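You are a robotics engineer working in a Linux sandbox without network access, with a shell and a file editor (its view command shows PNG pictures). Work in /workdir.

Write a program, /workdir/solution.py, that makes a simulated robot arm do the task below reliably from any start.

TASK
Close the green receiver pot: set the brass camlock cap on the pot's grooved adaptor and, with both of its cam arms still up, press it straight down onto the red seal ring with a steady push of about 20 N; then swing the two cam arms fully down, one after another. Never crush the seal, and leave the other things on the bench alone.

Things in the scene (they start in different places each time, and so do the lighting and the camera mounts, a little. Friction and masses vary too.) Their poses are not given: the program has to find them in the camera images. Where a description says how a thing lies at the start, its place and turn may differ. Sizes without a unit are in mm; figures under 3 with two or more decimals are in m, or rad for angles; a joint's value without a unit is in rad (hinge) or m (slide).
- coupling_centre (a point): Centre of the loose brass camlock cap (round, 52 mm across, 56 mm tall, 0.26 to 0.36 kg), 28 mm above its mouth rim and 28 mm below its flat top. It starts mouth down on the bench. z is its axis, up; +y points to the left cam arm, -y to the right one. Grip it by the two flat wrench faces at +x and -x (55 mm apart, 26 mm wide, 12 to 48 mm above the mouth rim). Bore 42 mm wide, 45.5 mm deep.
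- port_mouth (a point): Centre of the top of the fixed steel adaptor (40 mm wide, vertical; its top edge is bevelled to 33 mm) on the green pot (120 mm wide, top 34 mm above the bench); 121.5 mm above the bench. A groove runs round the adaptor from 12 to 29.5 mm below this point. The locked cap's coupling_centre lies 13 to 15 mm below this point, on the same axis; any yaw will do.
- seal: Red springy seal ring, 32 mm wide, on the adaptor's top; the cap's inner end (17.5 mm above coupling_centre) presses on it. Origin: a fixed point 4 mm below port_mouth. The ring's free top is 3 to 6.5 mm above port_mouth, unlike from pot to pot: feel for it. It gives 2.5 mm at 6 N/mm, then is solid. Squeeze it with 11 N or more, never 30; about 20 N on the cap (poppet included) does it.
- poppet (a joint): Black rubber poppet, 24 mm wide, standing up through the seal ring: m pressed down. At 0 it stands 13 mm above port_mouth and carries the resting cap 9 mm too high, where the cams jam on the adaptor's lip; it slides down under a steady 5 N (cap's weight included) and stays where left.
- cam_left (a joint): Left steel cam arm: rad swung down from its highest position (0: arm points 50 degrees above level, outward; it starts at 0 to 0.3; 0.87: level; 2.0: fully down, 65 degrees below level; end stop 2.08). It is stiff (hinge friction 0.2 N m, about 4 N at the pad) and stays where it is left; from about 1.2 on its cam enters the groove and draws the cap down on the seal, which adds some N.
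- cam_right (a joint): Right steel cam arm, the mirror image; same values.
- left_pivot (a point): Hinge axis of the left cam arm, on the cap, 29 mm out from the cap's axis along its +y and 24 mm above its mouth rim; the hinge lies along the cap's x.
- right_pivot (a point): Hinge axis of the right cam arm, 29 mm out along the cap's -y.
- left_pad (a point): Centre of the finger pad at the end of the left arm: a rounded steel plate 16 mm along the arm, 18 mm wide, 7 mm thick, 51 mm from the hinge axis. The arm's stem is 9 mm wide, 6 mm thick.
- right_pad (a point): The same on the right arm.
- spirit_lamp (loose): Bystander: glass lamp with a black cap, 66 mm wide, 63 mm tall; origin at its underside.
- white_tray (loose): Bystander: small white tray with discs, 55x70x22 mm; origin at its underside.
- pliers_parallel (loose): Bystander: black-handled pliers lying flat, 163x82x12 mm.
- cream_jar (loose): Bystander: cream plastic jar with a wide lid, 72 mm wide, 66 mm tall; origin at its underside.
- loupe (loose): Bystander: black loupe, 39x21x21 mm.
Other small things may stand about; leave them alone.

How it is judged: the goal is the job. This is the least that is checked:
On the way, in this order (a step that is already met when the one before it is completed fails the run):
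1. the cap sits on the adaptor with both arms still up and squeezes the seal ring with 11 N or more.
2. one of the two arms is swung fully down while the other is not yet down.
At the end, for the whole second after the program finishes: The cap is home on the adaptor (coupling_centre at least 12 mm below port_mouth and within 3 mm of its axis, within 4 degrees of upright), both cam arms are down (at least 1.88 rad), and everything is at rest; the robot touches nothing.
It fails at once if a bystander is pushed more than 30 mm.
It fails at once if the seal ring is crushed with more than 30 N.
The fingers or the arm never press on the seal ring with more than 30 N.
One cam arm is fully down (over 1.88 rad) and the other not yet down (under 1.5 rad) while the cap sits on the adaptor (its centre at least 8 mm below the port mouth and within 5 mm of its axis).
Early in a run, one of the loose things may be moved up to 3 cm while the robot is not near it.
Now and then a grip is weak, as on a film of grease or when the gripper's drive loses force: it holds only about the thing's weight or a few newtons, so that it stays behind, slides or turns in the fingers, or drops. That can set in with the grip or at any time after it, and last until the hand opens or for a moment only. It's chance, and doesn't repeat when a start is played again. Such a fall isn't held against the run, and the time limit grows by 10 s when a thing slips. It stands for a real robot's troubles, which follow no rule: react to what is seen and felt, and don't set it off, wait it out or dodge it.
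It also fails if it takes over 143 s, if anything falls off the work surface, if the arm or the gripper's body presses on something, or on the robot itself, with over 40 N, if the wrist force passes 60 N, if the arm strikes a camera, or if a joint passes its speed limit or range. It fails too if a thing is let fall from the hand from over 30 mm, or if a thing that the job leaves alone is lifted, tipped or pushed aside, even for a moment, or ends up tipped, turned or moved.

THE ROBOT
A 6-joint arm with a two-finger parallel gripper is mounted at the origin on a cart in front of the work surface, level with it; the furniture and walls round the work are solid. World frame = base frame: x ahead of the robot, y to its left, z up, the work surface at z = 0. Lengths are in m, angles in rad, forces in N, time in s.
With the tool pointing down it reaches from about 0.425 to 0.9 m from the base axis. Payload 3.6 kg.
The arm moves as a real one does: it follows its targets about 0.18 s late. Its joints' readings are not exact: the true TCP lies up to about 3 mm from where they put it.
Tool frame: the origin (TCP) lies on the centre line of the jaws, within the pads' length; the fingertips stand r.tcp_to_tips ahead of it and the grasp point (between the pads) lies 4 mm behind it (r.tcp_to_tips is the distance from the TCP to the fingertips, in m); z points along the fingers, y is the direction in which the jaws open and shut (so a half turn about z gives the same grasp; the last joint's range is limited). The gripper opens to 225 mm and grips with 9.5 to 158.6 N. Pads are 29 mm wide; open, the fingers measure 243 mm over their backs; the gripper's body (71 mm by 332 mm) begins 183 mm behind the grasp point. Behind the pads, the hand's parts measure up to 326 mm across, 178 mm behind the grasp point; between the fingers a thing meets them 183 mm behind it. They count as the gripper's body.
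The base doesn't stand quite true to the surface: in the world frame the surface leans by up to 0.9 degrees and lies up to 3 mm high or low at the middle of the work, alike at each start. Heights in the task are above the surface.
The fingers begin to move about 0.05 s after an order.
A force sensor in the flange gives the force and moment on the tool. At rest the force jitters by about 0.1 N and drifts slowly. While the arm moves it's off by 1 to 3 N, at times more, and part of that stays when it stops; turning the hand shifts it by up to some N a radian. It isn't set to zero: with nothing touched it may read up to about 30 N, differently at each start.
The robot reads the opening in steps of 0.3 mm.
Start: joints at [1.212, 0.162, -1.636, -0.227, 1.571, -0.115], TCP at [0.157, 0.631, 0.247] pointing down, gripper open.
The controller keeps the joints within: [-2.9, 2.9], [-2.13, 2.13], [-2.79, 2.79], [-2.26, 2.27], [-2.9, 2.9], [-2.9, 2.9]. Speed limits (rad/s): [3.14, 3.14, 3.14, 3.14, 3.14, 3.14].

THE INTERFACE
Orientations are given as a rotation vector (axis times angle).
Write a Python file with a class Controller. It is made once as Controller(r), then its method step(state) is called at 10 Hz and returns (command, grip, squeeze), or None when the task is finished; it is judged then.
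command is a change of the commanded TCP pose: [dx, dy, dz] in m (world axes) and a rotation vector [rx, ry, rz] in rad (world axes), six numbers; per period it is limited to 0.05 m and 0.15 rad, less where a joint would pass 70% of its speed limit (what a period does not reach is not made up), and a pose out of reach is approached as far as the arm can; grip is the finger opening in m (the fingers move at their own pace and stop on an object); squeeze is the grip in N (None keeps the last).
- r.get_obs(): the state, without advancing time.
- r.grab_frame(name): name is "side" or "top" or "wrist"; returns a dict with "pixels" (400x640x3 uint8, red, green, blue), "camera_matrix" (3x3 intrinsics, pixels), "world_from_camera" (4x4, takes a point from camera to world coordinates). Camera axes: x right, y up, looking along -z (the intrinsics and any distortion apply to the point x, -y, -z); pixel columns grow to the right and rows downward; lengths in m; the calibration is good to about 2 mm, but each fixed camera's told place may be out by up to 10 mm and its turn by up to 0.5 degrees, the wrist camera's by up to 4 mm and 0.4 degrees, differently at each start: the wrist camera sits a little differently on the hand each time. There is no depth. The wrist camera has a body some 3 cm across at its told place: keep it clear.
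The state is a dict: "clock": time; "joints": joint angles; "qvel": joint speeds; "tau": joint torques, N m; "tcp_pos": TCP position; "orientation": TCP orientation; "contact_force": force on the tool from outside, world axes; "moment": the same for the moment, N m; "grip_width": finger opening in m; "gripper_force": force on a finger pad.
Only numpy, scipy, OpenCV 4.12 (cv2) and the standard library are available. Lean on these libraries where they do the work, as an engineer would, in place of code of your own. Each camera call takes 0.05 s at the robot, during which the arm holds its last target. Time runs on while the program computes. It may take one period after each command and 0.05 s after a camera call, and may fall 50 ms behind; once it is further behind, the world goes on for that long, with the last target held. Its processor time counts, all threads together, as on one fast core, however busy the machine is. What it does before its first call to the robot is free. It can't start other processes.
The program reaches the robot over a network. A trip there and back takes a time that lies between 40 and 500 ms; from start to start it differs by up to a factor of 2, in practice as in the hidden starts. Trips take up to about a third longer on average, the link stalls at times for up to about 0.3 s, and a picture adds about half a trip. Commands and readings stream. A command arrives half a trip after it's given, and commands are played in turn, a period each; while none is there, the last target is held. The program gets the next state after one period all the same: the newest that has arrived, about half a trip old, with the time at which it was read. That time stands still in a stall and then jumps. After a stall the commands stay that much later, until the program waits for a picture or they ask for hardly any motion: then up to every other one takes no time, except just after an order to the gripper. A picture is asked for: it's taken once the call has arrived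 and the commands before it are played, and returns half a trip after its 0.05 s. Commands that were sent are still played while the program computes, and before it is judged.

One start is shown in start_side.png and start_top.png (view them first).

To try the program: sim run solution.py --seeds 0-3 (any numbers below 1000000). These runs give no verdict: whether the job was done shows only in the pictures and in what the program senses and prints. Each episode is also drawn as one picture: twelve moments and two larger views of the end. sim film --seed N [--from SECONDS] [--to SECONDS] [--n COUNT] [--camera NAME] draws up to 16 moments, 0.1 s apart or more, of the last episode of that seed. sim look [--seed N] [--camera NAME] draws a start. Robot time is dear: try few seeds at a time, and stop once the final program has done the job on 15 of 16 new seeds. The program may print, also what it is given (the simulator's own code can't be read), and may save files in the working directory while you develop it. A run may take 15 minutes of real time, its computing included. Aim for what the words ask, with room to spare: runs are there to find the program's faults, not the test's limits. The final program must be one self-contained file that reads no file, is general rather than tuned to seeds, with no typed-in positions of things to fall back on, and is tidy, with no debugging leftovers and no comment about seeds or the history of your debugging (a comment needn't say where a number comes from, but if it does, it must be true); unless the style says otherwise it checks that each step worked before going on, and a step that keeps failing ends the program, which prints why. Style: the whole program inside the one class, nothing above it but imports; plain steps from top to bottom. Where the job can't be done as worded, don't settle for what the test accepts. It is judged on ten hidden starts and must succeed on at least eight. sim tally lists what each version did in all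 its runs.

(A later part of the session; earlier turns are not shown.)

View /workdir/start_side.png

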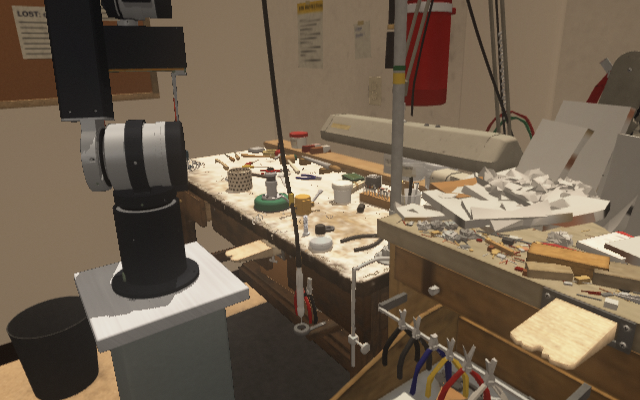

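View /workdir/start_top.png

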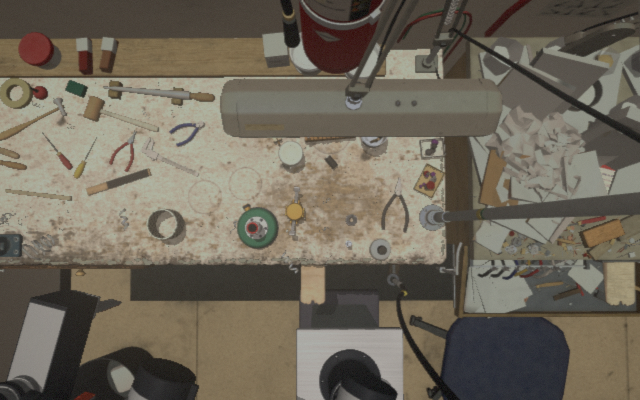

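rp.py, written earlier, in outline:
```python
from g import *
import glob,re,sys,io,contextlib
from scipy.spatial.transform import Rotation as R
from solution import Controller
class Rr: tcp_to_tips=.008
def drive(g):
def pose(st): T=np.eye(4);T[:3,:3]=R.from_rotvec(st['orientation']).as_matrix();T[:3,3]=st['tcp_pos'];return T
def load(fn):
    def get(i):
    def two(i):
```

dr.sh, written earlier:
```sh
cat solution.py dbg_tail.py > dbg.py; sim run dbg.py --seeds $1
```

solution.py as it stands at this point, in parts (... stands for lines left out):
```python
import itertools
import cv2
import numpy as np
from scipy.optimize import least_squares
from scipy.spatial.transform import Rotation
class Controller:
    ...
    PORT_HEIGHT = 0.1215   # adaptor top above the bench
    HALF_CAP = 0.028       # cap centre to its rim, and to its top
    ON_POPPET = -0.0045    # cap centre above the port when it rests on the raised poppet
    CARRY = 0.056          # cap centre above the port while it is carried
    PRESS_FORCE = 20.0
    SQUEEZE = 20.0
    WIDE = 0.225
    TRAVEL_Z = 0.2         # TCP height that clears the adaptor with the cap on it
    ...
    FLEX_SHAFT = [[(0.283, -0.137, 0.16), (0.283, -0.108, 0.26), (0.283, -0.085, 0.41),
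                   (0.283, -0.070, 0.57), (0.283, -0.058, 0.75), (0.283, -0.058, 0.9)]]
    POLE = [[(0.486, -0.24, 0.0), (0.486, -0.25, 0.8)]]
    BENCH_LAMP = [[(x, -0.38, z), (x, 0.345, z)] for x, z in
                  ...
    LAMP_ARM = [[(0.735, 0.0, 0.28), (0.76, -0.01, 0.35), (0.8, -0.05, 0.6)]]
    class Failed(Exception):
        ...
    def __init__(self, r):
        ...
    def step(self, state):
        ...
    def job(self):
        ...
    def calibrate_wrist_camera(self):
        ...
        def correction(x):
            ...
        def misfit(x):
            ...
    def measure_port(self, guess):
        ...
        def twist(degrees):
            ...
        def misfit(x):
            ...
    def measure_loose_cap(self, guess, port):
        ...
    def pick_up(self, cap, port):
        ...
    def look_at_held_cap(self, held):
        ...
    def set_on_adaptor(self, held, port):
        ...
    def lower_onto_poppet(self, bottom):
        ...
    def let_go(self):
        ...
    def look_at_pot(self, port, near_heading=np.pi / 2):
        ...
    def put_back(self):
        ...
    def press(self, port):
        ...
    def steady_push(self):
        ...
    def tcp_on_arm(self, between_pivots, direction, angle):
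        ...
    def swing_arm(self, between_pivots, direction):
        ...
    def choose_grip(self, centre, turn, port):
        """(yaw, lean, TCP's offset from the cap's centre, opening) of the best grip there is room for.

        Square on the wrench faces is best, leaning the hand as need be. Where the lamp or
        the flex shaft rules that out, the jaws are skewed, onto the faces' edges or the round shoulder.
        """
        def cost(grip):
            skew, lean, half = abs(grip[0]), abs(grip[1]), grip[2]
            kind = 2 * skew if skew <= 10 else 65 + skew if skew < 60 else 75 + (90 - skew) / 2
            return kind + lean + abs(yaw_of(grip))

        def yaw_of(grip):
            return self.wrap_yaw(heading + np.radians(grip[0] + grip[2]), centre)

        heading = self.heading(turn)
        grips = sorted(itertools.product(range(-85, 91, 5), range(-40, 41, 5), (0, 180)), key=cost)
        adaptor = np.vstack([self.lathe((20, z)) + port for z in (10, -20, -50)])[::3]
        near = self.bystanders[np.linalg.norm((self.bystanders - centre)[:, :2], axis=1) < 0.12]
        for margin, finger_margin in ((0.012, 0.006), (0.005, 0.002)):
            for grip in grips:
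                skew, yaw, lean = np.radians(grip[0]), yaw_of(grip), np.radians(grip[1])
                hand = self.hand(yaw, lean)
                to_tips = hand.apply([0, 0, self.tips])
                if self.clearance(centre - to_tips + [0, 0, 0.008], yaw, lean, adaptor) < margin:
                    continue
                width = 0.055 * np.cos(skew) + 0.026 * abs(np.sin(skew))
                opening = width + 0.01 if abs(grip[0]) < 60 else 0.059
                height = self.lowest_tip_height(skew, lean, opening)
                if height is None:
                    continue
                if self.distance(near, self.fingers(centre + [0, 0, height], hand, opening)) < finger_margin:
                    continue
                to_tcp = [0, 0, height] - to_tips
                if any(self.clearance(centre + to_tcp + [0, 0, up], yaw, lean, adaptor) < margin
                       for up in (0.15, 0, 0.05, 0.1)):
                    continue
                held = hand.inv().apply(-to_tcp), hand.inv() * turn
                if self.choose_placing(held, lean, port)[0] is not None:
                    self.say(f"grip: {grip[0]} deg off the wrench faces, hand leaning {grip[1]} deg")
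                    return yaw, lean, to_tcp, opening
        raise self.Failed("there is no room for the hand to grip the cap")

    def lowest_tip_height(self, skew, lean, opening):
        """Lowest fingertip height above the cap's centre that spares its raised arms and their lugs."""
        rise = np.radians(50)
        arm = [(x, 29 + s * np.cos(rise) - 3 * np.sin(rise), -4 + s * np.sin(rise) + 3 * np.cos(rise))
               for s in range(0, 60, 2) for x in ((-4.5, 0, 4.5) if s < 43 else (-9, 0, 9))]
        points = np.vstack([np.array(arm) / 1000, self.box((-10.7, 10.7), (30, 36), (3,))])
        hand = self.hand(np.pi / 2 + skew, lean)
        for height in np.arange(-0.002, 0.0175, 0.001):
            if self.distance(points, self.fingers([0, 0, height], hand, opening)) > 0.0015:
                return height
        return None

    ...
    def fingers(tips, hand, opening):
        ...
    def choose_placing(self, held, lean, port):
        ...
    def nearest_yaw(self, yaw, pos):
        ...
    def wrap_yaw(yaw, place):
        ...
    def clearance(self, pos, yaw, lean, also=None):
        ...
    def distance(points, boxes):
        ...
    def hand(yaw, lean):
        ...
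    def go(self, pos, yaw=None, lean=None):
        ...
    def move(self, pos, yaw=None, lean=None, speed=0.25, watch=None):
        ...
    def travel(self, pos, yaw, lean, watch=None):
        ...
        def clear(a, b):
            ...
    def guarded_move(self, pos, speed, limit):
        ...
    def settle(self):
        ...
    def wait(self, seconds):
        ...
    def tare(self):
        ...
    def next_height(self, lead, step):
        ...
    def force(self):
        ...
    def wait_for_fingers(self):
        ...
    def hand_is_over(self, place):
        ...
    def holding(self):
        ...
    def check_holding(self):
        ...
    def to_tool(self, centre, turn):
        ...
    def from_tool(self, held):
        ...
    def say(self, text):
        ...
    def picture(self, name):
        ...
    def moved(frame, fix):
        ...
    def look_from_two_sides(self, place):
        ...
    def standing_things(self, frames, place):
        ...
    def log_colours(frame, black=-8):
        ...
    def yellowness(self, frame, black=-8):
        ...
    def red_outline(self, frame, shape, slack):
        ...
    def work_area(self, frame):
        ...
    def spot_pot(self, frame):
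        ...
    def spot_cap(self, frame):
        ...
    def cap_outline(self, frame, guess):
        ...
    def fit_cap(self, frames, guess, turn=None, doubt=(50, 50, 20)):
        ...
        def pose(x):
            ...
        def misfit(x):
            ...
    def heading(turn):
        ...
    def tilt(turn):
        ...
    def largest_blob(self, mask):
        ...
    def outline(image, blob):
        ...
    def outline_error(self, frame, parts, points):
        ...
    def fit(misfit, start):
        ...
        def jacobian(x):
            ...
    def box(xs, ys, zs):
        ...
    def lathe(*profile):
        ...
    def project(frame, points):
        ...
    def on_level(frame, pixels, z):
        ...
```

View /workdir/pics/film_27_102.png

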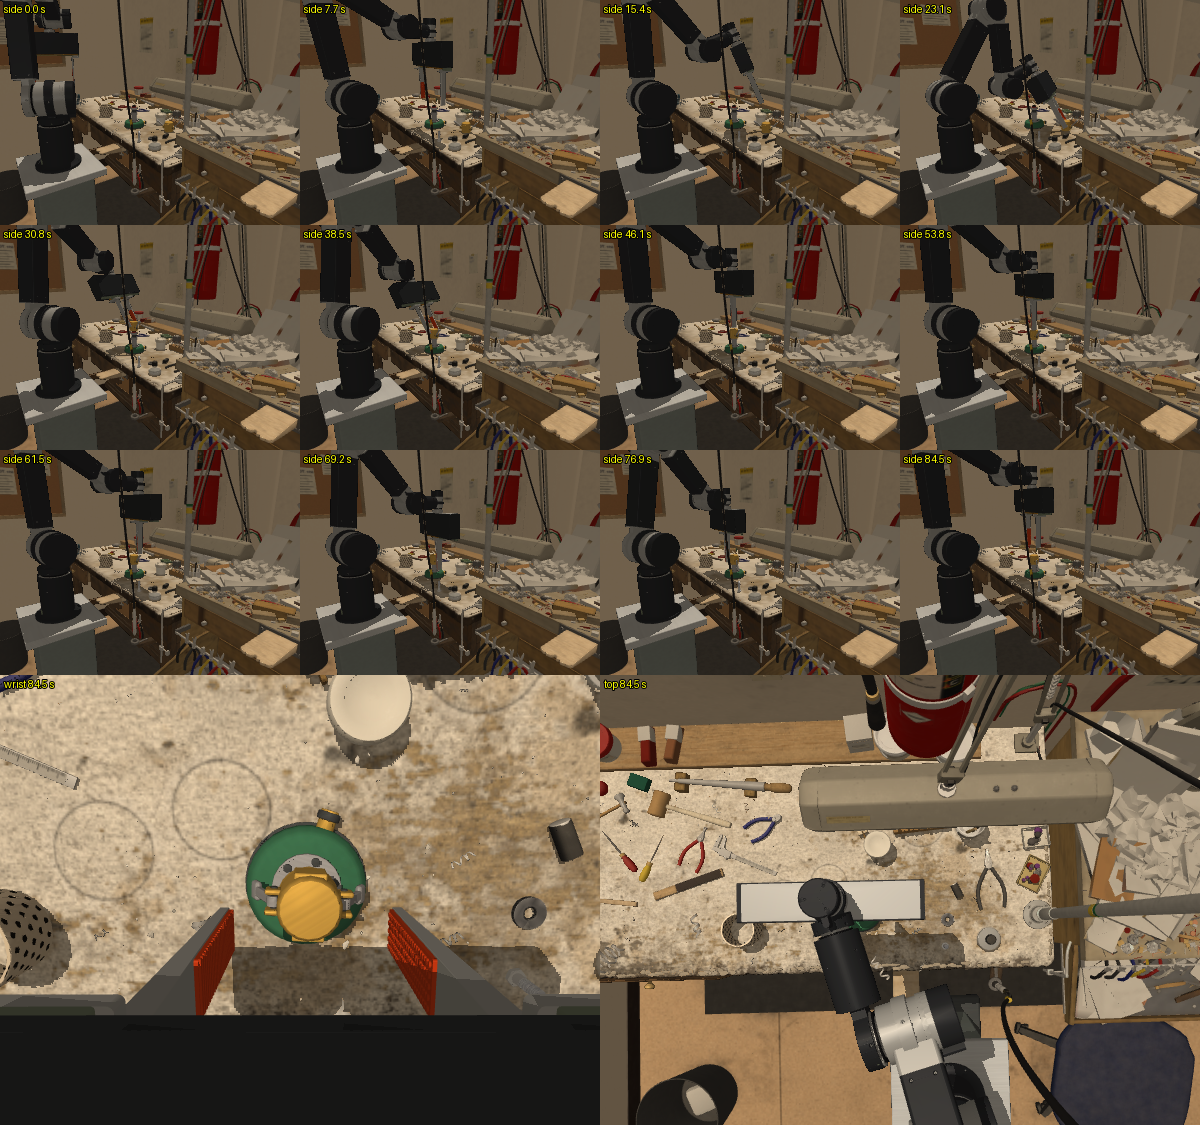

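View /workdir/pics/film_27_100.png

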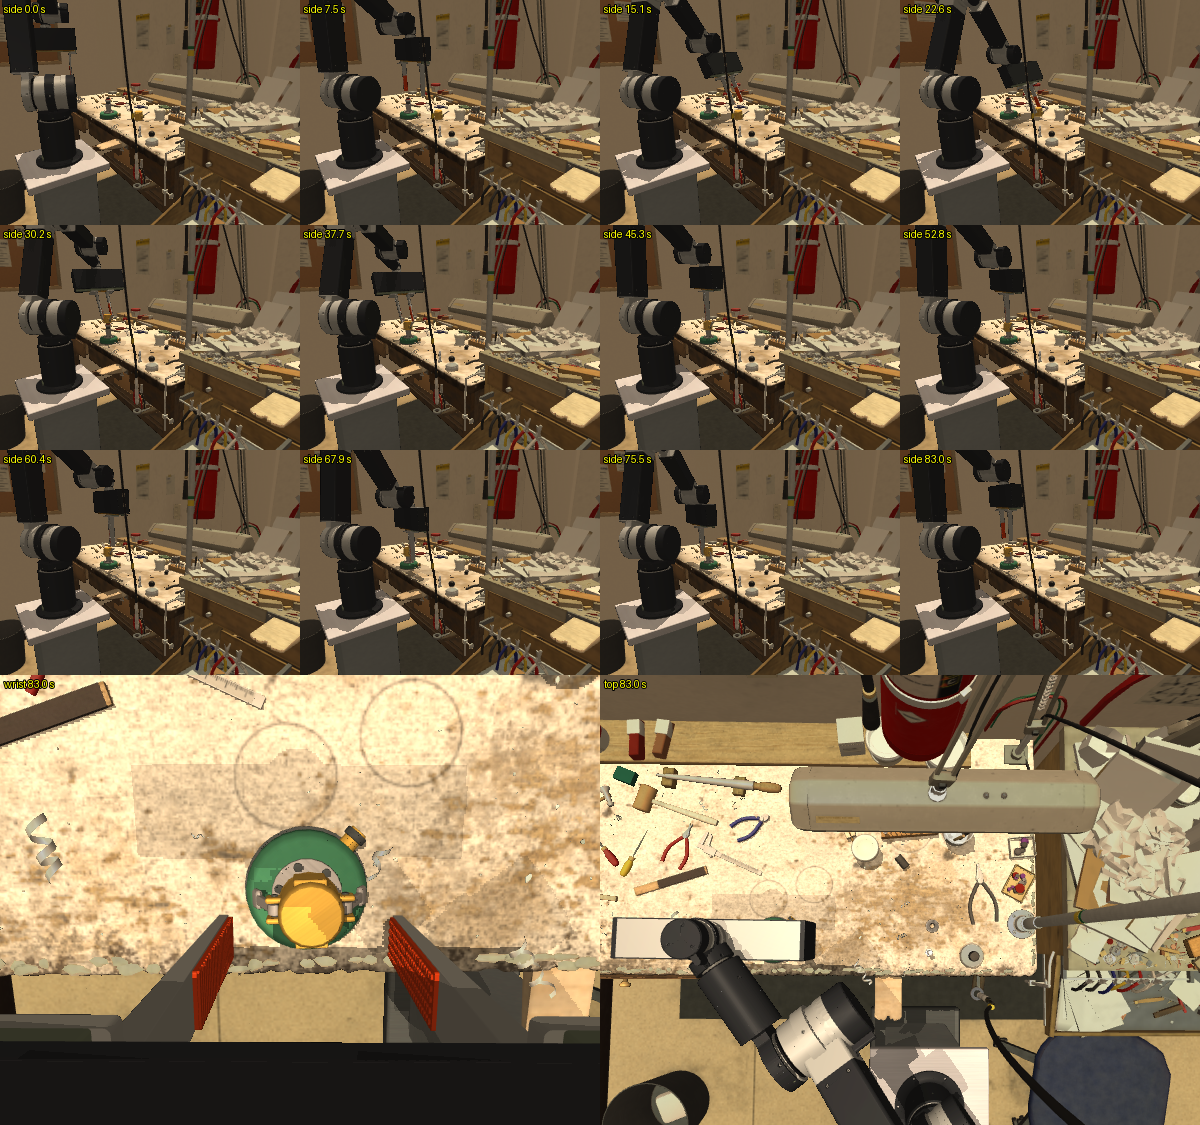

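```bash
cd /workdir && sed -i 's/skew, lean, half = abs(grip\[0\]), abs(grip\[1\]), grip\[2\]/skew, lean = abs(grip[0]), abs(grip[1])/' solution.py && python3 -m pyflakes solution.py; sim run solution.py --seeds 104-107 2>&1 | cut -c1-160 | tee val1.txt
```

```text
seed 104: ran (86.43 s, 0.42 s of it while the program computed)
  peaks (forces smoothed over 0.04 s; joint_speed as a share of its limit): {'wrist_N': 21.51, 'joint_speed': 0.4}
  printed:
       7.3 s  port found at [0.568 0.286 0.127]
      12.2 s  cap found at [0.416 0.186 0.029], arms along 116 deg
      12.2 s  grip: 0 deg off the wrench faces, hand leaning 0 deg
      22.9 s  cap picked up
      40.8 s  cap seen [-0.2  0.9 -9.1] mm from the port, tilted 1.2 deg
      59.9 s  pressed with 18.2 N, cap top 10.9 mm above the port
      70.2 s  arm swung to 2.13 rad, pushing back with 5.4 N
      81.1 s  arm swung to 2.10 rad, pushing back with 9.1 N
      84.3 s  cap seen [  0.4   0.5 -16. ] mm from the port, tilted 1.2 deg
      84.3 s  cap locked
seed 105: ran (82.73 s, 0.42 s of it while the program computed)
  peaks (forces smoothed over 0.04 s; joint_speed as a share of its limit): {'wrist_N': 21.69, 'joint_speed': 0.37}
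  printed:
       7.1 s  port found at [0.504 0.331 0.126]
      11.9 s  cap found at [0.507 0.157 0.029], arms along 18 deg
      11.9 s  grip: 0 deg off the wrench faces, hand leaning 0 deg
      22.0 s  cap picked up
      40.5 s  cap seen [-0.3 -0.2 -7.9] mm from the port, tilted 1.0 deg
      56.3 s  pressed with 18.6 N, cap top 10.7 mm above the port
      66.7 s  arm swung to 2.13 rad, pushing back with 5.4 N
      77.6 s  arm swung to 2.12 rad, pushing back with 4.6 N
      80.7 s  cap seen [ -0.    0.2 -16.6] mm from the port, tilted 1.1 deg
      80.7 s  cap locked
seed 106: ran (91.85 s, 0.44 s of it while the program computed)
  peaks (forces smoothed over 0.04 s; joint_speed as a share of its limit): {'wrist_N': 21.49, 'joint_speed': 0.19}
  printed:
       8.1 s  port found at [0.55  0.382 0.125]
      13.4 s  cap found at [0.594 0.144 0.029], arms along 90 deg
      13.4 s  grip: 90 deg off the wrench faces, hand leaning 0 deg
      24.1 s  cap picked up
      41.4 s  cap seen [ -0.7   0.2 -13.9] mm from the port, tilted 1.6 deg
      64.6 s  pressed with 19.0 N, cap top 12.3 mm above the port
      75.0 s  arm swung to 2.12 rad, pushing back with 5.4 N
      86.0 s  arm swung to 2.13 rad, pushing back with 6.7 N
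      89.4 s  cap seen [ -1.1   0.1 -20. ] mm from the port, tilted 1.3 deg
      89.4 s  cap locked
seed 107: ran (91.16 s, 0.47 s of it while the program computed)
  peaks (forces smoothed over 0.04 s; joint_speed as a share of its limit): {'wrist_N': 22.44, 'joint_speed': 0.39}
  printed:
       6.6 s  port found at [0.484 0.427 0.127]
      11.5 s  cap found at [ 0.452 -0.025  0.023], arms along 81 deg
      11.5 s  grip: 0 deg off the wrench faces, hand leaning 0 deg
      23.4 s  cap picked up
      42.6 s  cap seen [  1.6  -0.  -11.7] mm from the port, tilted 0.6 deg
      60.9 s  pressed with 19.7 N, cap top 12.1 mm above the port
      74.3 s  arm swung to 2.13 rad, pushing back with 5.7 N
      86.0 s  arm swung to 2.11 rad, pushing back with 12.2 N
      89.1 s  cap seen [ -0.1   0.6 -14.6] mm from the port, tilted 2.6 deg
      89.1 s  cap locked
seed 104 drawn, picture: /workdir/pics/film_31_104.png
seed 105 drawn, picture: /workdir/pics/film_31_105.png
seed 106 drawn, picture: /workdir/pics/film_31_106.png
seed 107 drawn, picture: /workdir/pics/film_31_107.png
4 run
```

```bash
cd /workdir && sim run solution.py --seeds 108-111 2>&1 | cut -c1-160 | tee val2.txt
```

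```text
seed 108: ran (94.3 s, 0.49 s of it while the program computed)
  peaks (forces smoothed over 0.04 s; joint_speed as a share of its limit): {'wrist_N': 21.12, 'joint_speed': 0.38}
  printed:
       7.1 s  port found at [0.506 0.413 0.127]
      12.5 s  cap found at [0.552 0.057 0.027], arms along 21 deg
      12.5 s  grip: 0 deg off the wrench faces, hand leaning 15 deg
      24.1 s  cap picked up
      44.5 s  cap seen [  1.2  -0.5 -10.5] mm from the port, tilted 0.6 deg
      64.4 s  pressed with 18.3 N, cap top 11.4 mm above the port
      78.0 s  arm swung to 2.13 rad, pushing back with 5.9 N
      88.8 s  arm swung to 2.12 rad, pushing back with 10.3 N
      92.1 s  cap seen [ -0.    0.5 -17.4] mm from the port, tilted 1.2 deg
      92.1 s  cap locked
seed 109: ran (99.06 s, 0.43 s of it while the program computed)
  peaks (forces smoothed over 0.04 s; joint_speed as a share of its limit): {'wrist_N': 19.39, 'joint_speed': 0.42}
  printed:
       8.1 s  port found at [0.471 0.45  0.125]
      14.2 s  cap found at [0.515 0.006 0.026], arms along 136 deg
      14.2 s  grip: 0 deg off the wrench faces, hand leaning 15 deg
      26.9 s  cap picked up
      50.9 s  cap seen [-1.4  0.4 -8.5] mm from the port, tilted 0.8 deg
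      68.2 s  pressed with 17.1 N, cap top 12.1 mm above the port
      80.3 s  arm swung to 2.12 rad, pushing back with 5.0 N
      93.1 s  arm swung to 2.14 rad, pushing back with 7.5 N
      96.7 s  cap seen [ -0.1  -0.5 -17.3] mm from the port, tilted 0.9 deg
      96.7 s  cap locked
seed 110: ran (101.44 s, 0.53 s of it while the program computed)
  peaks (forces smoothed over 0.04 s; joint_speed as a share of its limit): {'wrist_N': 21.88, 'joint_speed': 0.46}
  printed:
       7.9 s  port found at [0.454 0.407 0.126]
      14.0 s  cap found at [0.545 0.161 0.028], arms along 64 deg
      14.0 s  grip: 0 deg off the wrench faces, hand leaning 30 deg
      26.7 s  cap picked up
      49.5 s  cap seen [ 0.5 -0.7 -6.4] mm from the port, tilted 0.5 deg
      70.0 s  pressed with 18.9 N, cap top 12.0 mm above the port
      84.0 s  arm swung to 2.12 rad, pushing back with 5.7 N
      95.5 s  arm swung to 2.12 rad, pushing back with 8.0 N
      98.9 s  cap seen [  0.6   0.4 -13.5] mm from the port, tilted 0.9 deg
      98.9 s  cap locked
seed 111: ran (96.19 s, 0.53 s of it while the program computed)
  peaks (forces smoothed over 0.04 s; joint_speed as a share of its limit): {'wrist_N': 21.81, 'joint_speed': 0.37}
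  printed:
       9.0 s  port found at [0.573 0.29  0.126]
      14.7 s  cap found at [0.468 0.141 0.029], arms along 30 deg
      14.7 s  grip: 0 deg off the wrench faces, hand leaning 0 deg
      25.9 s  cap picked up
      46.8 s  cap seen [ -0.2  -0.6 -11.3] mm from the port, tilted 1.0 deg
      68.0 s  pressed with 18.2 N, cap top 11.0 mm above the port
      79.0 s  arm swung to 2.13 rad, pushing back with 5.5 N
      90.2 s  arm swung to 2.10 rad, pushing back with 8.3 N
      93.5 s  cap seen [ -0.6   0.2 -18.8] mm from the port, tilted 1.4 deg
      93.5 s  cap locked
seed 108 drawn, picture: /workdir/pics/film_35_108.png
seed 109 drawn, picture: /workdir/pics/film_35_109.png
seed 110 drawn, picture: /workdir/pics/film_35_110.png
seed 111 drawn, picture: /workdir/pics/film_35_111.png
4 run
```

```bash
cd /workdir && sim run solution.py --seeds 112-115 2>&1 | cut -c1-160 | tee val3.txt
```

```text
seed 112: ran (87.3 s, 0.53 s of it while the program computed)
  peaks (forces smoothed over 0.04 s; joint_speed as a share of its limit): {'wrist_N': 23.21, 'joint_speed': 0.51}
  printed:
       7.3 s  port found at [0.439 0.289 0.127]
      12.5 s  cap found at [0.58  0.192 0.029], arms along 118 deg
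      12.5 s  grip: 0 deg off the wrench faces, hand leaning 40 deg
      24.2 s  cap picked up
      43.9 s  cap seen [ -0.3  -0.5 -11.4] mm from the port, tilted 1.0 deg
      60.0 s  pressed with 19.7 N, cap top 11.5 mm above the port
      70.8 s  arm swung to 2.13 rad, pushing back with 5.5 N
      81.7 s  arm swung to 2.10 rad, pushing back with 8.3 N
      85.0 s  cap seen [ -0.1   0.1 -17.1] mm from the port, tilted 0.7 deg
      85.0 s  cap locked
seed 113: ran (89.18 s, 0.6 s of it while the program computed)
  peaks (forces smoothed over 0.04 s; joint_speed as a share of its limit): {'wrist_N': 21.34, 'joint_speed': 0.26}
  printed:
       7.0 s  port found at [0.536 0.363 0.127]
      11.7 s  cap found at [0.571 0.191 0.028], arms along 65 deg
      11.7 s  grip: 90 deg off the wrench faces, hand leaning 0 deg
      22.2 s  cap picked up
      26.1 s  righting the cap by -5 deg
      40.5 s  cap seen [ -1.9   0.3 -10.9] mm from the port, tilted 4.5 deg
      62.6 s  pressed with 18.5 N, cap top 11.2 mm above the port
      73.0 s  arm swung to 2.13 rad, pushing back with 5.6 N
      83.9 s  arm swung to 2.12 rad, pushing back with 8.1 N
      86.9 s  cap seen [ -0.2   0.5 -18.4] mm from the port, tilted 1.2 deg
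      86.9 s  cap locked
seed 114: ran (75.91 s, 1.55 s of it while the program computed)
  peaks (forces smoothed over 0.04 s; joint_speed as a share of its limit): {'wrist_N': 35.79, 'joint_speed': 0.3}
  printed:
       8.0 s  port found at [0.517 0.298 0.127]
      13.4 s  cap found at [0.603 0.001 0.025], arms along 60 deg
      13.4 s  grip: 75 deg off the wrench faces, hand leaning 35 deg
      22.0 s  Setback: the fingers met something on the way down to the cap
      29.9 s  cap found at [0.605 0.003 0.025], arms along 63 deg
      29.9 s  grip: 70 deg off the wrench faces, hand leaning 35 deg
      38.6 s  Setback: the fingers met something on the way down to the cap
      46.5 s  cap found at [0.608 0.004 0.025], arms along 72 deg
      46.5 s  grip: 65 deg off the wrench faces, hand leaning 35 deg
      55.5 s  Setback: the fingers met something on the way down to the cap
      63.2 s  cap found at [0.61  0.004 0.025], arms along 77 deg
      63.2 s  grip: 55 deg off the wrench faces, hand leaning 35 deg
      71.8 s  Setback: the fingers met something on the way down to the cap
    Stopped: could not get the cap onto the adaptor
seed 115: ran (89.12 s, 0.46 s of it while the program computed)
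  peaks (forces smoothed over 0.04 s; joint_speed as a share of its limit): {'wrist_N': 21.78, 'joint_speed': 0.39}
  printed:
       7.0 s  port found at [0.485 0.426 0.128]
      12.2 s  cap found at [0.514 0.177 0.029], arms along 147 deg
      12.2 s  grip: 0 deg off the wrench faces, hand leaning 0 deg
      22.3 s  cap picked up
      40.4 s  cap seen [ -0.9   0.3 -10.5] mm from the port, tilted 0.7 deg
      59.4 s  pressed with 18.8 N, cap top 11.2 mm above the port
      71.3 s  arm swung to 2.13 rad, pushing back with 5.9 N
      83.8 s  arm swung to 2.12 rad, pushing back with 9.4 N
      86.9 s  cap seen [ -0.1   0.7 -16.6] mm from the port, tilted 1.0 deg
      86.9 s  cap locked
seed 112 drawn, picture: /workdir/pics/film_39_112.png
seed 113 drawn, picture: /workdir/pics/film_39_113.png
seed 114 drawn, picture: /workdir/pics/film_39_114.png
seed 115 drawn, picture: /workdir/pics/film_39_115.png
4 run
```

```bash
cd /workdir && sim film --seed 114 --from 18.5 --to 22.5 --n 12 --camera wrist
```

```text
picture: /workdir/pics/part_3_114.png
```

View /workdir/pics/part_3_114.png

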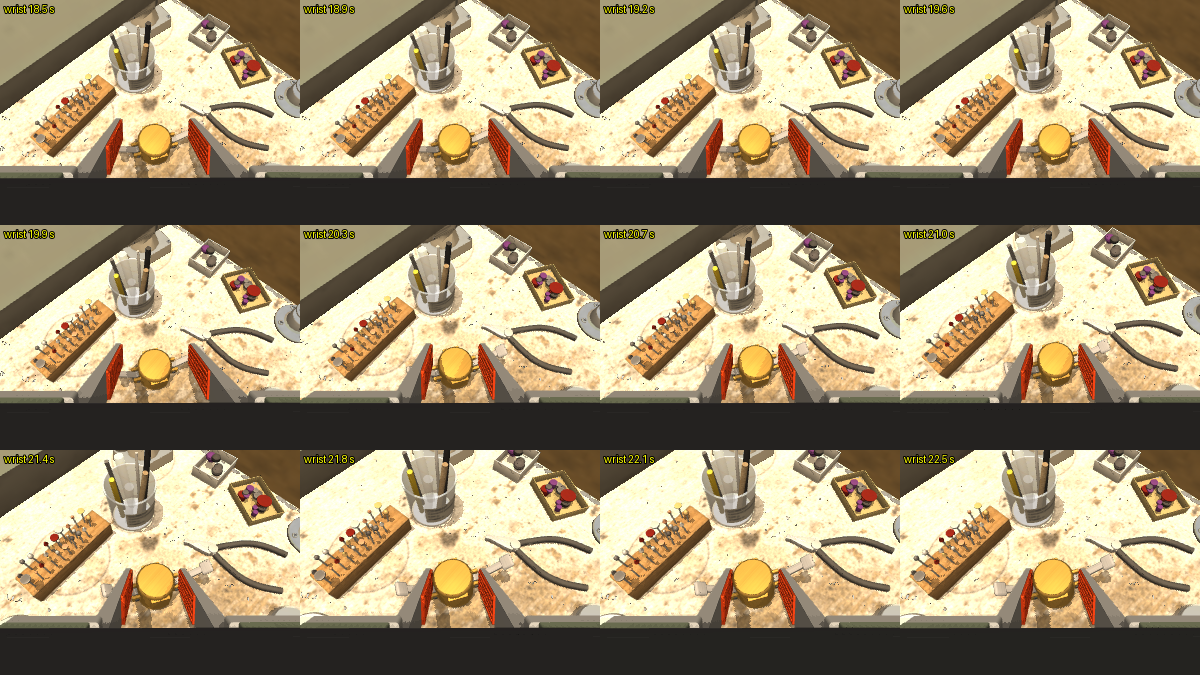

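```bash
cd /workdir && cat > th.py <<'E'
import numpy as np
from solution import Controller
class Rr: tcp_to_tips=.008
c=Controller(Rr())
for sk in (0,10,20,30,40,50,55,60,65,70,75,80,85,90):
    s=np.radians(sk);op=.055*np.cos(s)+.026*np.sin(s)+.01 if sk<60 else .059
    print(sk,[ (lambda h:None if h is None else round(h*1000))(c.lowest_tip_height(s,np.radians(l),op)) for l in (0,10,20,25,30,35,40)])
E
python3 th.py
cat >> dbg_tail.py <<'E'
    def put_back(s):
        if _os.path.exists('stop_early'):
            yield from s.wait(1.0); raise SystemError('stop early')
        yield from super().put_back()
E
touch stop_early; bash dr.sh 114 | cut -c1-150 | grep -v '^ *File\|\^\^'; rm stop_early; cat pl.py
```

```text
0 [-2, -2, -2, -2, -2, -2, -2]
10 [-2, -2, -2, -2, -2, -2, -2]
20 [-2, -2, -2, -2, -2, -2, -2]
30 [-2, -2, -2, -2, -2, -2, -2]
40 [-2, -2, -2, -2, -2, -2, -2]
50 [5, 3, 1, 0, -1, -2, -2]
55 [7, 5, 2, 1, 0, -1, -2]
60 [14, 11, 7, 5, 2, 1, 1]
65 [17, 14, 12, 11, 9, 8, 4]
70 [None, 15, 13, 11, 10, 9, 8]
75 [None, 15, 13, 12, 12, 11, 10]
80 [16, 14, 14, 14, 13, 13, 13]
85 [15, 15, 15, 15, 15, 15, 16]
90 [15, 16, 17, 17, None, None, None]
seed 114: ran (25.17 s, 0.41 s of it while the program computed)
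  peaks (forces smoothed over 0.04 s; joint_speed as a share of its limit): {'wrist_N': 32.59, 'joint_speed': 0.29}
  printed:
       8.0 s  port found at [0.517 0.298 0.127]
      13.6 s  cap found at [0.603 0.001 0.025], arms along 60 deg
      13.6 s  grip: 75 deg off the wrench faces, hand leaning 35 deg
      22.4 s  Setback: the fingers met something on the way down to the cap
    Traceback (most recent call last):
    program.Controller.Failed: the fingers met something on the way down to the cap
    
    During handling of the above exception, another exception occurred:
    
    Traceback (most recent call last):
    SystemError: stop early
    
    dump 2.193
seed 114 drawn, picture: /workdir/pics/film_40_114.png
1 run
import sys,pickle,numpy as np
np.set_printoptions(precision=1,suppress=True,linewidth=160)
fr,log,said=pickle.load(open(f'd/run_{sys.argv[1]}.pk','rb'));t0,t1=map(float,sys.argv[2:4]);k=int(sys.argv[4]) if len(sys.argv)>4 else 1
for st,p,z,n,o in [l for l in log if t0<=l[0]['clock']<=t1][::k]: print(f"{st['clock']:.2f}",(p*1000),((st['tcp_pos']-p)*1000).round(2),st['contact_force']-z,f"{st['grip_width']*1000:.1f} {st['gripper_force']:.1f}",n)
```

```bash
cd /workdir && python3 pl.py 2.193 20.9 23.2; cat > e4.py <<'E'
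exec(open('ed.py').read())
rep("""        points = np.vstack([np.array(arm) / 1000, self.box((-10.7, 10.7), (30, 36), (3,))])
""","""        left = np.vstack([np.array(arm) / 1000, self.box((-10.7, 10.7), (30, 36), (3,))])
        points = np.vstack([left, left * [1, -1, 1]])
""")
save()
E
python3 e4.py; python3 th.py; cat t_plan.py
```

```text
20.90 [601.1   4.3  64.9] [ 0.2  0.9 29.6] [-0.2  0.2  0.6] 59.0 0.0 pick_up/guarded_move
21.00 [601.1   4.3  60.5] [ 0.1  0.9 31.6] [-0.1  0.5  0.1] 59.0 0.0 pick_up/guarded_move
21.05 [601.1   4.3  56.3] [ 0.2  0.9 34.4] [ 0.2  0.3 -0.7] 59.0 0.0 pick_up/guarded_move
21.12 [601.1   4.3  52.4] [ 0.1  0.9 36.2] [-0.  -0.  -0.3] 59.0 0.0 pick_up/guarded_move
21.23 [601.1   4.3  48.9] [ 0.1  0.9 36.5] [-0.2 -0.6 -0.2] 59.0 0.0 pick_up/guarded_move
21.40 [601.1   4.3  46.1] [ 0.2  0.9 32.5] [0.1 0.8 0. ] 59.0 0.0 pick_up/guarded_move
21.52 [601.1   4.3  43.9] [ 0.1  0.9 29.1] [0.1 0.3 0.3] 59.0 0.0 pick_up/guarded_move
21.53 [601.1   4.3  42.5] [ 0.1  0.8 30.1] [-0.2  1.8  0.1] 59.0 0.0 pick_up/guarded_move
21.69 [601.1   4.3  42. ] [ 0.1  0.4 23.5] [ 0.3  0.5 -0.2] 59.0 0.0 pick_up/guarded_move
21.82 [601.1   4.3  42. ] [ 0.1  0.2 18.1] [-0.3  0.7 -0.5] 59.0 0.0 pick_up/guarded_move
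21.92 [601.1   4.3  42. ] [ 0.1  0.1 14.1] [-0.5  0.  -0.6] 59.0 0.0 pick_up/guarded_move
21.97 [601.1   4.3  42. ] [ 0.1  0.1 12.6] [-0.8 -0.2  0.5] 59.0 0.3 pick_up/guarded_move
22.00 [601.1   4.3  42. ] [ 0.2  0.1 11.7] [-1.  -0.1  3.6] 59.0 1.2 pick_up/guarded_move
22.10 [601.1   4.3  42. ] [0.2 0.1 9. ] [-0.2 -0.9  4.4] 59.0 1.4 pick_up/guarded_move
22.25 [601.8   4.4  51. ] [ 0.  0. -3.] [ 1.7  2.5 15.8] 59.0 6.2 pick_up/guarded_move
22.38 [601.8   4.4  51. ] [ 0.6 -0.4 -3.7] [-2.8  3.7 27.7] 59.0 10.8 put_back/wait
22.48 [601.8   4.4  51. ] [ 0.8 -0.8 -4. ] [-5.2  3.3 30.2] 59.0 11.9 put_back/wait
22.60 [601.8   4.4  51. ] [ 0.8 -0.9 -4.3] [-6.2  3.5 31.5] 59.0 12.1 put_back/wait
22.70 [601.8   4.4  51. ] [ 0.8 -1.  -4.4] [-6.3  3.3 31.3] 59.0 12.2 put_back/wait
22.82 [601.8   4.4  51. ] [ 0.8 -1.  -4.5] [-6.   3.1 31.3] 59.0 12.2 put_back/wait
22.88 [601.8   4.4  51. ] [ 0.8 -1.  -4.5] [-6.2  3.1 31.5] 59.0 12.2 put_back/wait
22.98 [601.8   4.4  51. ] [ 0.7 -1.  -4.4] [-6.   3.  24.9] 59.0 10.3 put_back/wait
23.11 [601.8   4.4  51. ] [-0.5 -1.1 -3.1] [0.8 0.6 5.5] 59.0 2.3 put_back/wait
0 [-2, -2, -2, -2, -2, -2, -2]
10 [-2, -2, -2, -2, -2, -2, -2]
20 [-2, -2, -2, -2, -2, -2, 0]
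30 [-2, -2, -2, -2, -2, -2, 7]
40 [-2, 4, 6, 7, 8, 8, 14]
50 [5, 7, 9, 10, 12, 13, 17]
55 [7, 10, 11, 11, 14, 17, None]
60 [14, 16, 17, None, None, None, None]
65 [17, None, None, None, None, None, None]
70 [None, None, None, None, None, None, None]
75 [None, None, None, None, None, None, None]
80 [16, None, None, None, None, None, None]
85 [15, 17, None, None, None, None, None]
90 [15, 16, 17, 17, None, None, None]
import numpy as np,time,sys
from scipy.spatial.transform import Rotation as R
from solution import Controller
np.set_printoptions(suppress=True)
class Rr: tcp_to_tips=.008
c=Controller(Rr());D=np.load('dist.npy');rng=np.random.default_rng(0);bad=0;N=0
def setp(p,y,l): c.pos=np.array(p);c.yaw=y;c.lean=l;c.turn=c.hand(y,l)
for rep in range(int(sys.argv[1])):
  for d in D:
    d=d.copy();N+=1
    if rep: d[3:5]+=rng.uniform(-.02,.02,2);d[5]=rng.uniform(0,180)
    msg=[];c.say=msg.append;c.state={'clock':0};port=np.r_[d[1:3],.123];cen=np.r_[d[3:5],.028];turn=R.from_euler('z',d[5]-90,degrees=True)
    try:
        setp([.157,.63,.246],1.33,0);n=[]
        for place in (port,cen):
            second=np.array([np.clip(place[0]-.05,.45,.545),max(place[1],.25),.18])
            while second[1]>place[1]-.05 and c.clearance(second-[0,.01,0],0,0)>.025: second[1]-=.01
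            for p in (second+[0,.1,0],second): list(c.travel(p,0,0))
        t=time.time();yaw,lean,to,op=c.choose_grip(cen,turn,port);t=time.time()-t
        n.append(len(list(c.travel(cen+to+[0,0,.15],yaw,lean))));H=c.hand(yaw,lean);held=H.inv().apply(-to),H.inv()*turn
        g,y=c.choose_placing(held,lean,port);setp(np.r_[c.pos[:2],g[2]],yaw,lean);n.append(len(list(c.travel(g,y,lean))));h=c.heading(c.turn*held[1])%np.pi
        setp(np.r_[c.pos[:2],max(.2,c.pos[2]-.06)],y,lean);a=np.r_[port[:2],.2];n.append(len(list(c.travel(a,c.nearest_yaw(0,a),0))))
        for dr in (h+np.pi,h):
            a=c.tcp_on_arm(port-[0,0,.018],dr,0)+[0,0,.016];n.append(len(list(c.travel(a,c.nearest_yaw(dr+np.pi/2,a),0))))
        if max(n)>35 or t>.5: print(d.round(2),msg[0][5:].replace('deg off the wrench faces','').replace('mm above the centre',''),round(t,2),n,round(np.degrees(h)))
    except c.Failed as e: bad+=1;print(d.round(3),'FAIL',e,msg,n)
print(bad,N)
```

```bash
cd /workdir && cat > t_plan2.py <<'E'
import numpy as np,time,sys,collections
from multiprocessing import Pool
from scipy.spatial.transform import Rotation as R
from solution import Controller
np.set_printoptions(suppress=True)
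class Rr: tcp_to_tips=.008
D=np.load('dist.npy');rng=np.random.default_rng(0)
L=[]
for rep in range(int(sys.argv[1])):
  for d in D:
    d=d.copy()
    if rep: d[3:5]+=rng.uniform(-.02,.02,2);d[5]=rng.uniform(0,180)
    L.append(d)
def one(d):
    c=Controller(Rr())
    def setp(p,y,l): c.pos=np.array(p);c.yaw=y;c.lean=l;c.turn=c.hand(y,l)
    msg=[];c.say=msg.append;c.state={'clock':0};port=np.r_[d[1:3],.125];cen=np.r_[d[3:5],.027];turn=R.from_euler('z',d[5]-90,degrees=True)
    try:
        setp([.157,.63,.246],1.33,0)
        for place in (port,cen):
            second=np.array([np.clip(place[0]-.05,.45,.545),max(place[1],.25),.18])
            while second[1]>place[1]-.05 and c.clearance(second-[0,.01,0],0,0)>.025: second[1]-=.01
            for p in (second+[0,.1,0],second): list(c.travel(p,0,0))
        t=time.process_time();yaw,lean,to,op=c.choose_grip(cen,turn,port);t=time.process_time()-t
        list(c.travel(cen+to+[0,0,.15],yaw,lean));H=c.hand(yaw,lean);held=H.inv().apply(-to),H.inv()*turn
        g,y=c.choose_placing(held,lean,port);setp(np.r_[c.pos[:2],g[2]],yaw,lean);list(c.travel(g,y,lean));h=c.heading(c.turn*held[1])%np.pi
        setp(np.r_[c.pos[:2],max(.2,c.pos[2]-.06)],y,lean);a=np.r_[port[:2],.2];list(c.travel(a,c.nearest_yaw(0,a),0))
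        for dr in (h+np.pi,h):
            a=c.tcp_on_arm(port-[0,0,.018],dr,0)+[0,0,.016];list(c.travel(a,c.nearest_yaw(dr+np.pi/2,a),0))
        w=msg[0].split();tips=to+H.apply([0,0,.008])
        return d,(int(w[1]),int(w[-2])),t,(tips*1000).round()
    except c.Failed as e: return d,str(e),0,0
with Pool() as p: O=p.map(one,L)
bad=[o for o in O if isinstance(o[1],str)];ok=[o for o in O if not isinstance(o[1],str)]
for o in bad: print(o[0].round(3),o[1])
print(len(bad),'of',len(O),'max cpu %.1f'%max(o[2] for o in O))
for o in sorted(ok,key=lambda o:(abs(o[1][0]),abs(o[1][1]))):
    if abs(o[1][0])>10 and len(sys.argv)>2: print(o[1],o[3],end=' ')
print('\nnot square:',sum(abs(o[1][0])>10 for o in ok))
E
nproc; OMP_NUM_THREADS=1 python3 t_plan2.py 6 v
```

```text
4
[  4.      0.477   0.328   0.641   0.016 131.338] there is no room for the hand to grip the cap
[14.     0.475  0.395  0.645  0.066 70.491] there is no room for the hand to grip the cap
[33.     0.498  0.311  0.607 -0.004 41.827] there is no room for the hand to grip the cap
[47.     0.452  0.412  0.598  0.02  26.185] there is no room for the hand to grip the cap
[47.     0.452  0.412  0.61  -0.007 26.967] there is no room for the hand to grip the cap
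5 of 420 max cpu 0.5
(-15, 0) [ 0.  0. -2.] (-15, -5) [ 0.  0. -2.] (-20, 0) [ 0.  0. -2.] (-20, -5) [ 0.  0. -2.] (-20, 30) [ 0.  0. -2.] (-25, 0) [ 0.  0. -2.] (-25, 5) [ 0.  0. -2.] (-25, 15) [ 0.  0. -2.] (-30, 5) [ 0.  0. -2.] (-30, 10) [ 0.  0. -2.] (-35, 0) [ 0.  0. -2.] (40, 35) [0. 0. 8.] (45, 30) [ 0.  0. 12.] (45, 35) [ 0.  0. 12.] (50, 30) [ 0.  0. 12.] (50, 30) [ 0.  0. 12.] (-55, 30) [ 0.  0. 14.] (55, 35) [ 0.  0. 17.] (-60, 20) [ 0.  0. 17.] (-60, 20) [ 0.  0. 17.] (-65, 0) [ 0.  0. 17.] (-65, 0) [ 0.  0. 17.] (-65, 0) [ 0.  0. 17.] (80, 0) [ 0.  0. 16.] (80, 0) [ 0.  0. 16.] (-80, 0) [ 0.  0. 16.] (-80, 5) [ 0.  0. 17.] (-80, 5) [ 0.  0. 17.] (-85, 0) [ 0.  0. 15.] (-85, 0) [ 0.  0. 15.] (85, 0) [ 0.  0. 15.] (-85, 5) [ 0.  0. 16.] (-85, -5) [ 0.  0. 16.] (-85, 10) [ 0.  0. 17.] (-85, 15) [ 0.  0. 17.] (90, 0) [ 0.  0. 15.] (90, 0) [ 0.  0. 15.] (90, 0) [ 0.  0. 15.] (90, 0) [ 0.  0. 15.] (90, 0) [ 0.  0. 15.] (90, 0) [ 0.  0. 15.] (90, 0) [ 0.  0. 15.] (90, 0) [ 0.  0. 15.] (90, 0) [ 0.  0. 15.] (90, -5) [ 0.  0. 15.] (90, 5) [ 0.  0. 15.] (90, -5) [ 0.  0. 15.] (90, -5) [ 0.  0. 15.] (90, -5) [ 0.  0. 15.] (90, -5) [ 0.  0. 15.] (90, -5) [ 0.  0. 15.] (90, -5) [ 0.  0. 15.] (90, 10) [ 0.  0. 16.] (90, 10) [ 0.  0. 16.] (90, 10) [ 0.  0. 16.] (90, 15) [ 0.  0. 16.] (90, 15) [ 0.  0. 16.] (90, 20) [ 0.  0. 17.] (90, 20) [ 0.  0. 17.] (90, 20) [ 0.  0. 17.] (90, 20) [ 0.  0. 17.] (90, 20) [ 0.  0. 17.] (90, 20) [ 0.  0. 17.] (90, 20) [ 0.  0. 17.] (90, 20) [ 0.  0. 17.] (90, 20) [ 0.  0. 17.] 
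not square: 66
```

```bash
cd /workdir && sed -i 's/if abs(grip\[0\]) < 60 else 0.059/if abs(grip[0]) < 60 else 0.057/; s/self.fingers(\[0, 0, height\], hand, opening)) > 0.0015/self.fingers([0, 0, height], hand, opening)) > 0.0018/' solution.py && OMP_NUM_THREADS=1 python3 t_plan2.py 10 | tail -12; sed -i 's/range(-40, 41, 5)/range(-45, 46, 5)/' solution.py;  OMP_NUM_THREADS=1 python3 t_plan2.py 10 v| tail -12
cat > t114.py <<'E'
from rp import *
c,get,fr,said,port=load('d/run_2.193.pk');cen,turn=drive(c.measure_loose_cap(c.spot_cap(fr[1]),port))
c.yaw=0;c.lean=0
print(c.choose_grip(cen,turn,port))
E
python3 t114.py
```

```text
[  4.      0.477   0.328   0.641   0.016 131.338] there is no room for the hand to grip the cap
[47.     0.452  0.412  0.598  0.02  26.185] there is no room for the hand to grip the cap
[47.     0.452  0.412  0.61  -0.007 26.967] there is no room for the hand to grip the cap
[33.     0.498  0.311  0.606 -0.007 19.198] there is no room for the hand to grip the cap
[  4.      0.477   0.328   0.638   0.015 111.024] there is no room for the hand to grip the cap
[ 4.     0.477  0.328  0.624  0.017 57.651] there is no room for the hand to grip the cap
[33.     0.498  0.311  0.612  0.014 75.921] there is no room for the hand to grip the cap
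7 of 700 max cpu 0.5

not square: 113
[  4.      0.477   0.328   0.641   0.016 131.338] there is no room for the hand to grip the cap
[47.     0.452  0.412  0.598  0.02  26.185] there is no room for the hand to grip the cap
[47.     0.452  0.412  0.61  -0.007 26.967] there is no room for the hand to grip the cap
[33.     0.498  0.311  0.606 -0.007 19.198] there is no room for the hand to grip the cap
[  4.      0.477   0.328   0.638   0.015 111.024] there is no room for the hand to grip the cap
[ 4.     0.477  0.328  0.624  0.017 57.651] there is no room for the hand to grip the cap
[33.     0.498  0.311  0.612  0.014 75.921] there is no room for the hand to grip the cap
7 of 700 max cpu 0.6
(-15, 0) [ 0.  0. -2.] (-15, -5) [ 0.  0. -2.] (-15, -5) [ 0.  0. -2.] (-15, 15) [ 0.  0. -2.] (15, 20) [ 0.  0. -2.] (-15, 30) [ 0.  0. -2.] (-20, 0) [ 0.  0. -2.] (-20, -5) [ 0.  0. -2.] (-20, 5) [ 0.  0. -2.] (-20, 30) [ 0.  0. -2.] (-25, 0) [ 0.  0. -2.] (-25, 5) [ 0.  0. -2.] (-25, 15) [ 0.  0. -2.] (-30, 5) [ 0.  0. -2.] (-30, 10) [ 0.  0. -2.] (-30, 20) [ 0.  0. -2.] (-35, 0) [ 0.  0. -2.] (-35, 20) [0. 0. 1.] (40, 35) [0. 0. 9.] (45, 30) [ 0.  0. 12.] (45, 35) [ 0.  0. 12.] (50, 30) [ 0.  0. 12.] (50, 30) [ 0.  0. 12.] (-55, 20) [ 0.  0. 12.] (-55, 30) [ 0.  0. 15.] (-60, -5) [ 0.  0. 16.] (60, 5) [ 0.  0. 16.] (-60, 5) [ 0.  0. 16.] (-60, 5) [ 0.  0. 16.] (-60, 10) [ 0.  0. 17.] (-65, 0) [ 0.  0. 16.] (-65, 0) [ 0.  0. 16.] (-65, 0) [ 0.  0. 16.] (-70, 0) [ 0.  0. 17.] (-70, 0) [ 0.  0. 17.] (-70, 0) [ 0.  0. 17.] (-70, 0) [ 0.  0. 17.] (-75, 0) [ 0.  0. 17.] (-75, 0) [ 0.  0. 17.] (-75, 0) [ 0.  0. 17.] (75, 0) [ 0.  0. 17.] (-75, 0) [ 0.  0. 17.] (-75, 0) [ 0.  0. 17.] (-80, 0) [ 0.  0. 15.] (-80, 0) [ 0.  0. 15.] (-80, 0) [ 0.  0. 15.] (-80, 0) [ 0.  0. 15.] (-80, 0) [ 0.  0. 15.] (-80, 0) [ 0.  0. 15.] (-80, 10) [ 0.  0. 17.] (-80, 10) [ 0.  0. 17.] (-80, -10) [ 0.  0. 17.] (-85, 0) [ 0.  0. 15.] (-85, 0) [ 0.  0. 15.] (85, 0) [ 0.  0. 15.] (-85, 0) [ 0.  0. 15.] (-85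, 0) [ 0.  0. 15.] (-85, -5) [ 0.  0. 15.] (-85, -5) [ 0.  0. 15.] (-85, 10) [ 0.  0. 16.] (-85, -10) [ 0.  0. 16.] (-85, 15) [ 0.  0. 17.] (-85, 15) [ 0.  0. 17.] (-85, 15) [ 0.  0. 17.] (90, 0) [ 0.  0. 14.] (90, 0) [ 0.  0. 14.] (90, 0) [ 0.  0. 14.] (90, 0) [ 0.  0. 14.] (90, 0) [ 0.  0. 14.] (90, 0) [ 0.  0. 14.] (90, 0) [ 0.  0. 14.] (90, 0) [ 0.  0. 14.] (90, 0) [ 0.  0. 14.] (90, 0) [ 0.  0. 14.] (90, 0) [ 0.  0. 14.] (90, 0) [ 0.  0. 14.] (90, 0) [ 0.  0. 14.] (90, 0) [ 0.  0. 14.] (90, 0) [ 0.  0. 14.] (90, 0) [ 0.  0. 14.] (90, 0) [ 0.  0. 14.] (90, 0) [ 0.  0. 14.] (90, -5) [ 0.  0. 14.] (90, 5) [ 0.  0. 14.] (90, -5) [ 0.  0. 14.] (90, -5) [ 0.  0. 14.] (90, -5) [ 0.  0. 14.] (90, -5) [ 0.  0. 14.] (90, -5) [ 0.  0. 14.] (90, -5) [ 0.  0. 14.] (90, -5) [ 0.  0. 14.] (90, 10) [ 0.  0. 15.] (90, 10) [ 0.  0. 15.] (90, 10) [ 0.  0. 15.] (90, 10) [ 0.  0. 15.] (90, 15) [ 0.  0. 15.] (90, 20) [ 0.  0. 16.] (90, 20) [ 0.  0. 16.] (90, 20) [ 0.  0. 16.] (90, 20) [ 0.  0. 16.] (90, 20) [ 0.  0. 16.] (90, 20) [ 0.  0. 16.] (90, 20) [ 0.  0. 16.] (90, 20) [ 0.  0. 16.] (90, 20) [ 0.  0. 16.] (90, 20) [ 0.  0. 16.] (90, 20) [ 0.  0. 16.] (90, 30) [ 0.  0. 17.] (90, 35) [ 0.  0. 17.] 
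not square: 109
    port found at [0.517 0.298 0.126]
    cap found at [0.604 0.002 0.026], arms along 60 deg
Traceback (most recent call last):
  File "/workdir/t114.py", line 4, in <module>
    print(c.choose_grip(cen,turn,port))
          ~~~~~~~~~~~~~^^^^^^^^^^^^^^^
  File "/workdir/solution.py", line 444, in choose_grip
    raise self.Failed("there is no room for the hand to grip the cap")
solution.Controller.Failed: there is no room for the hand to grip the cap
```

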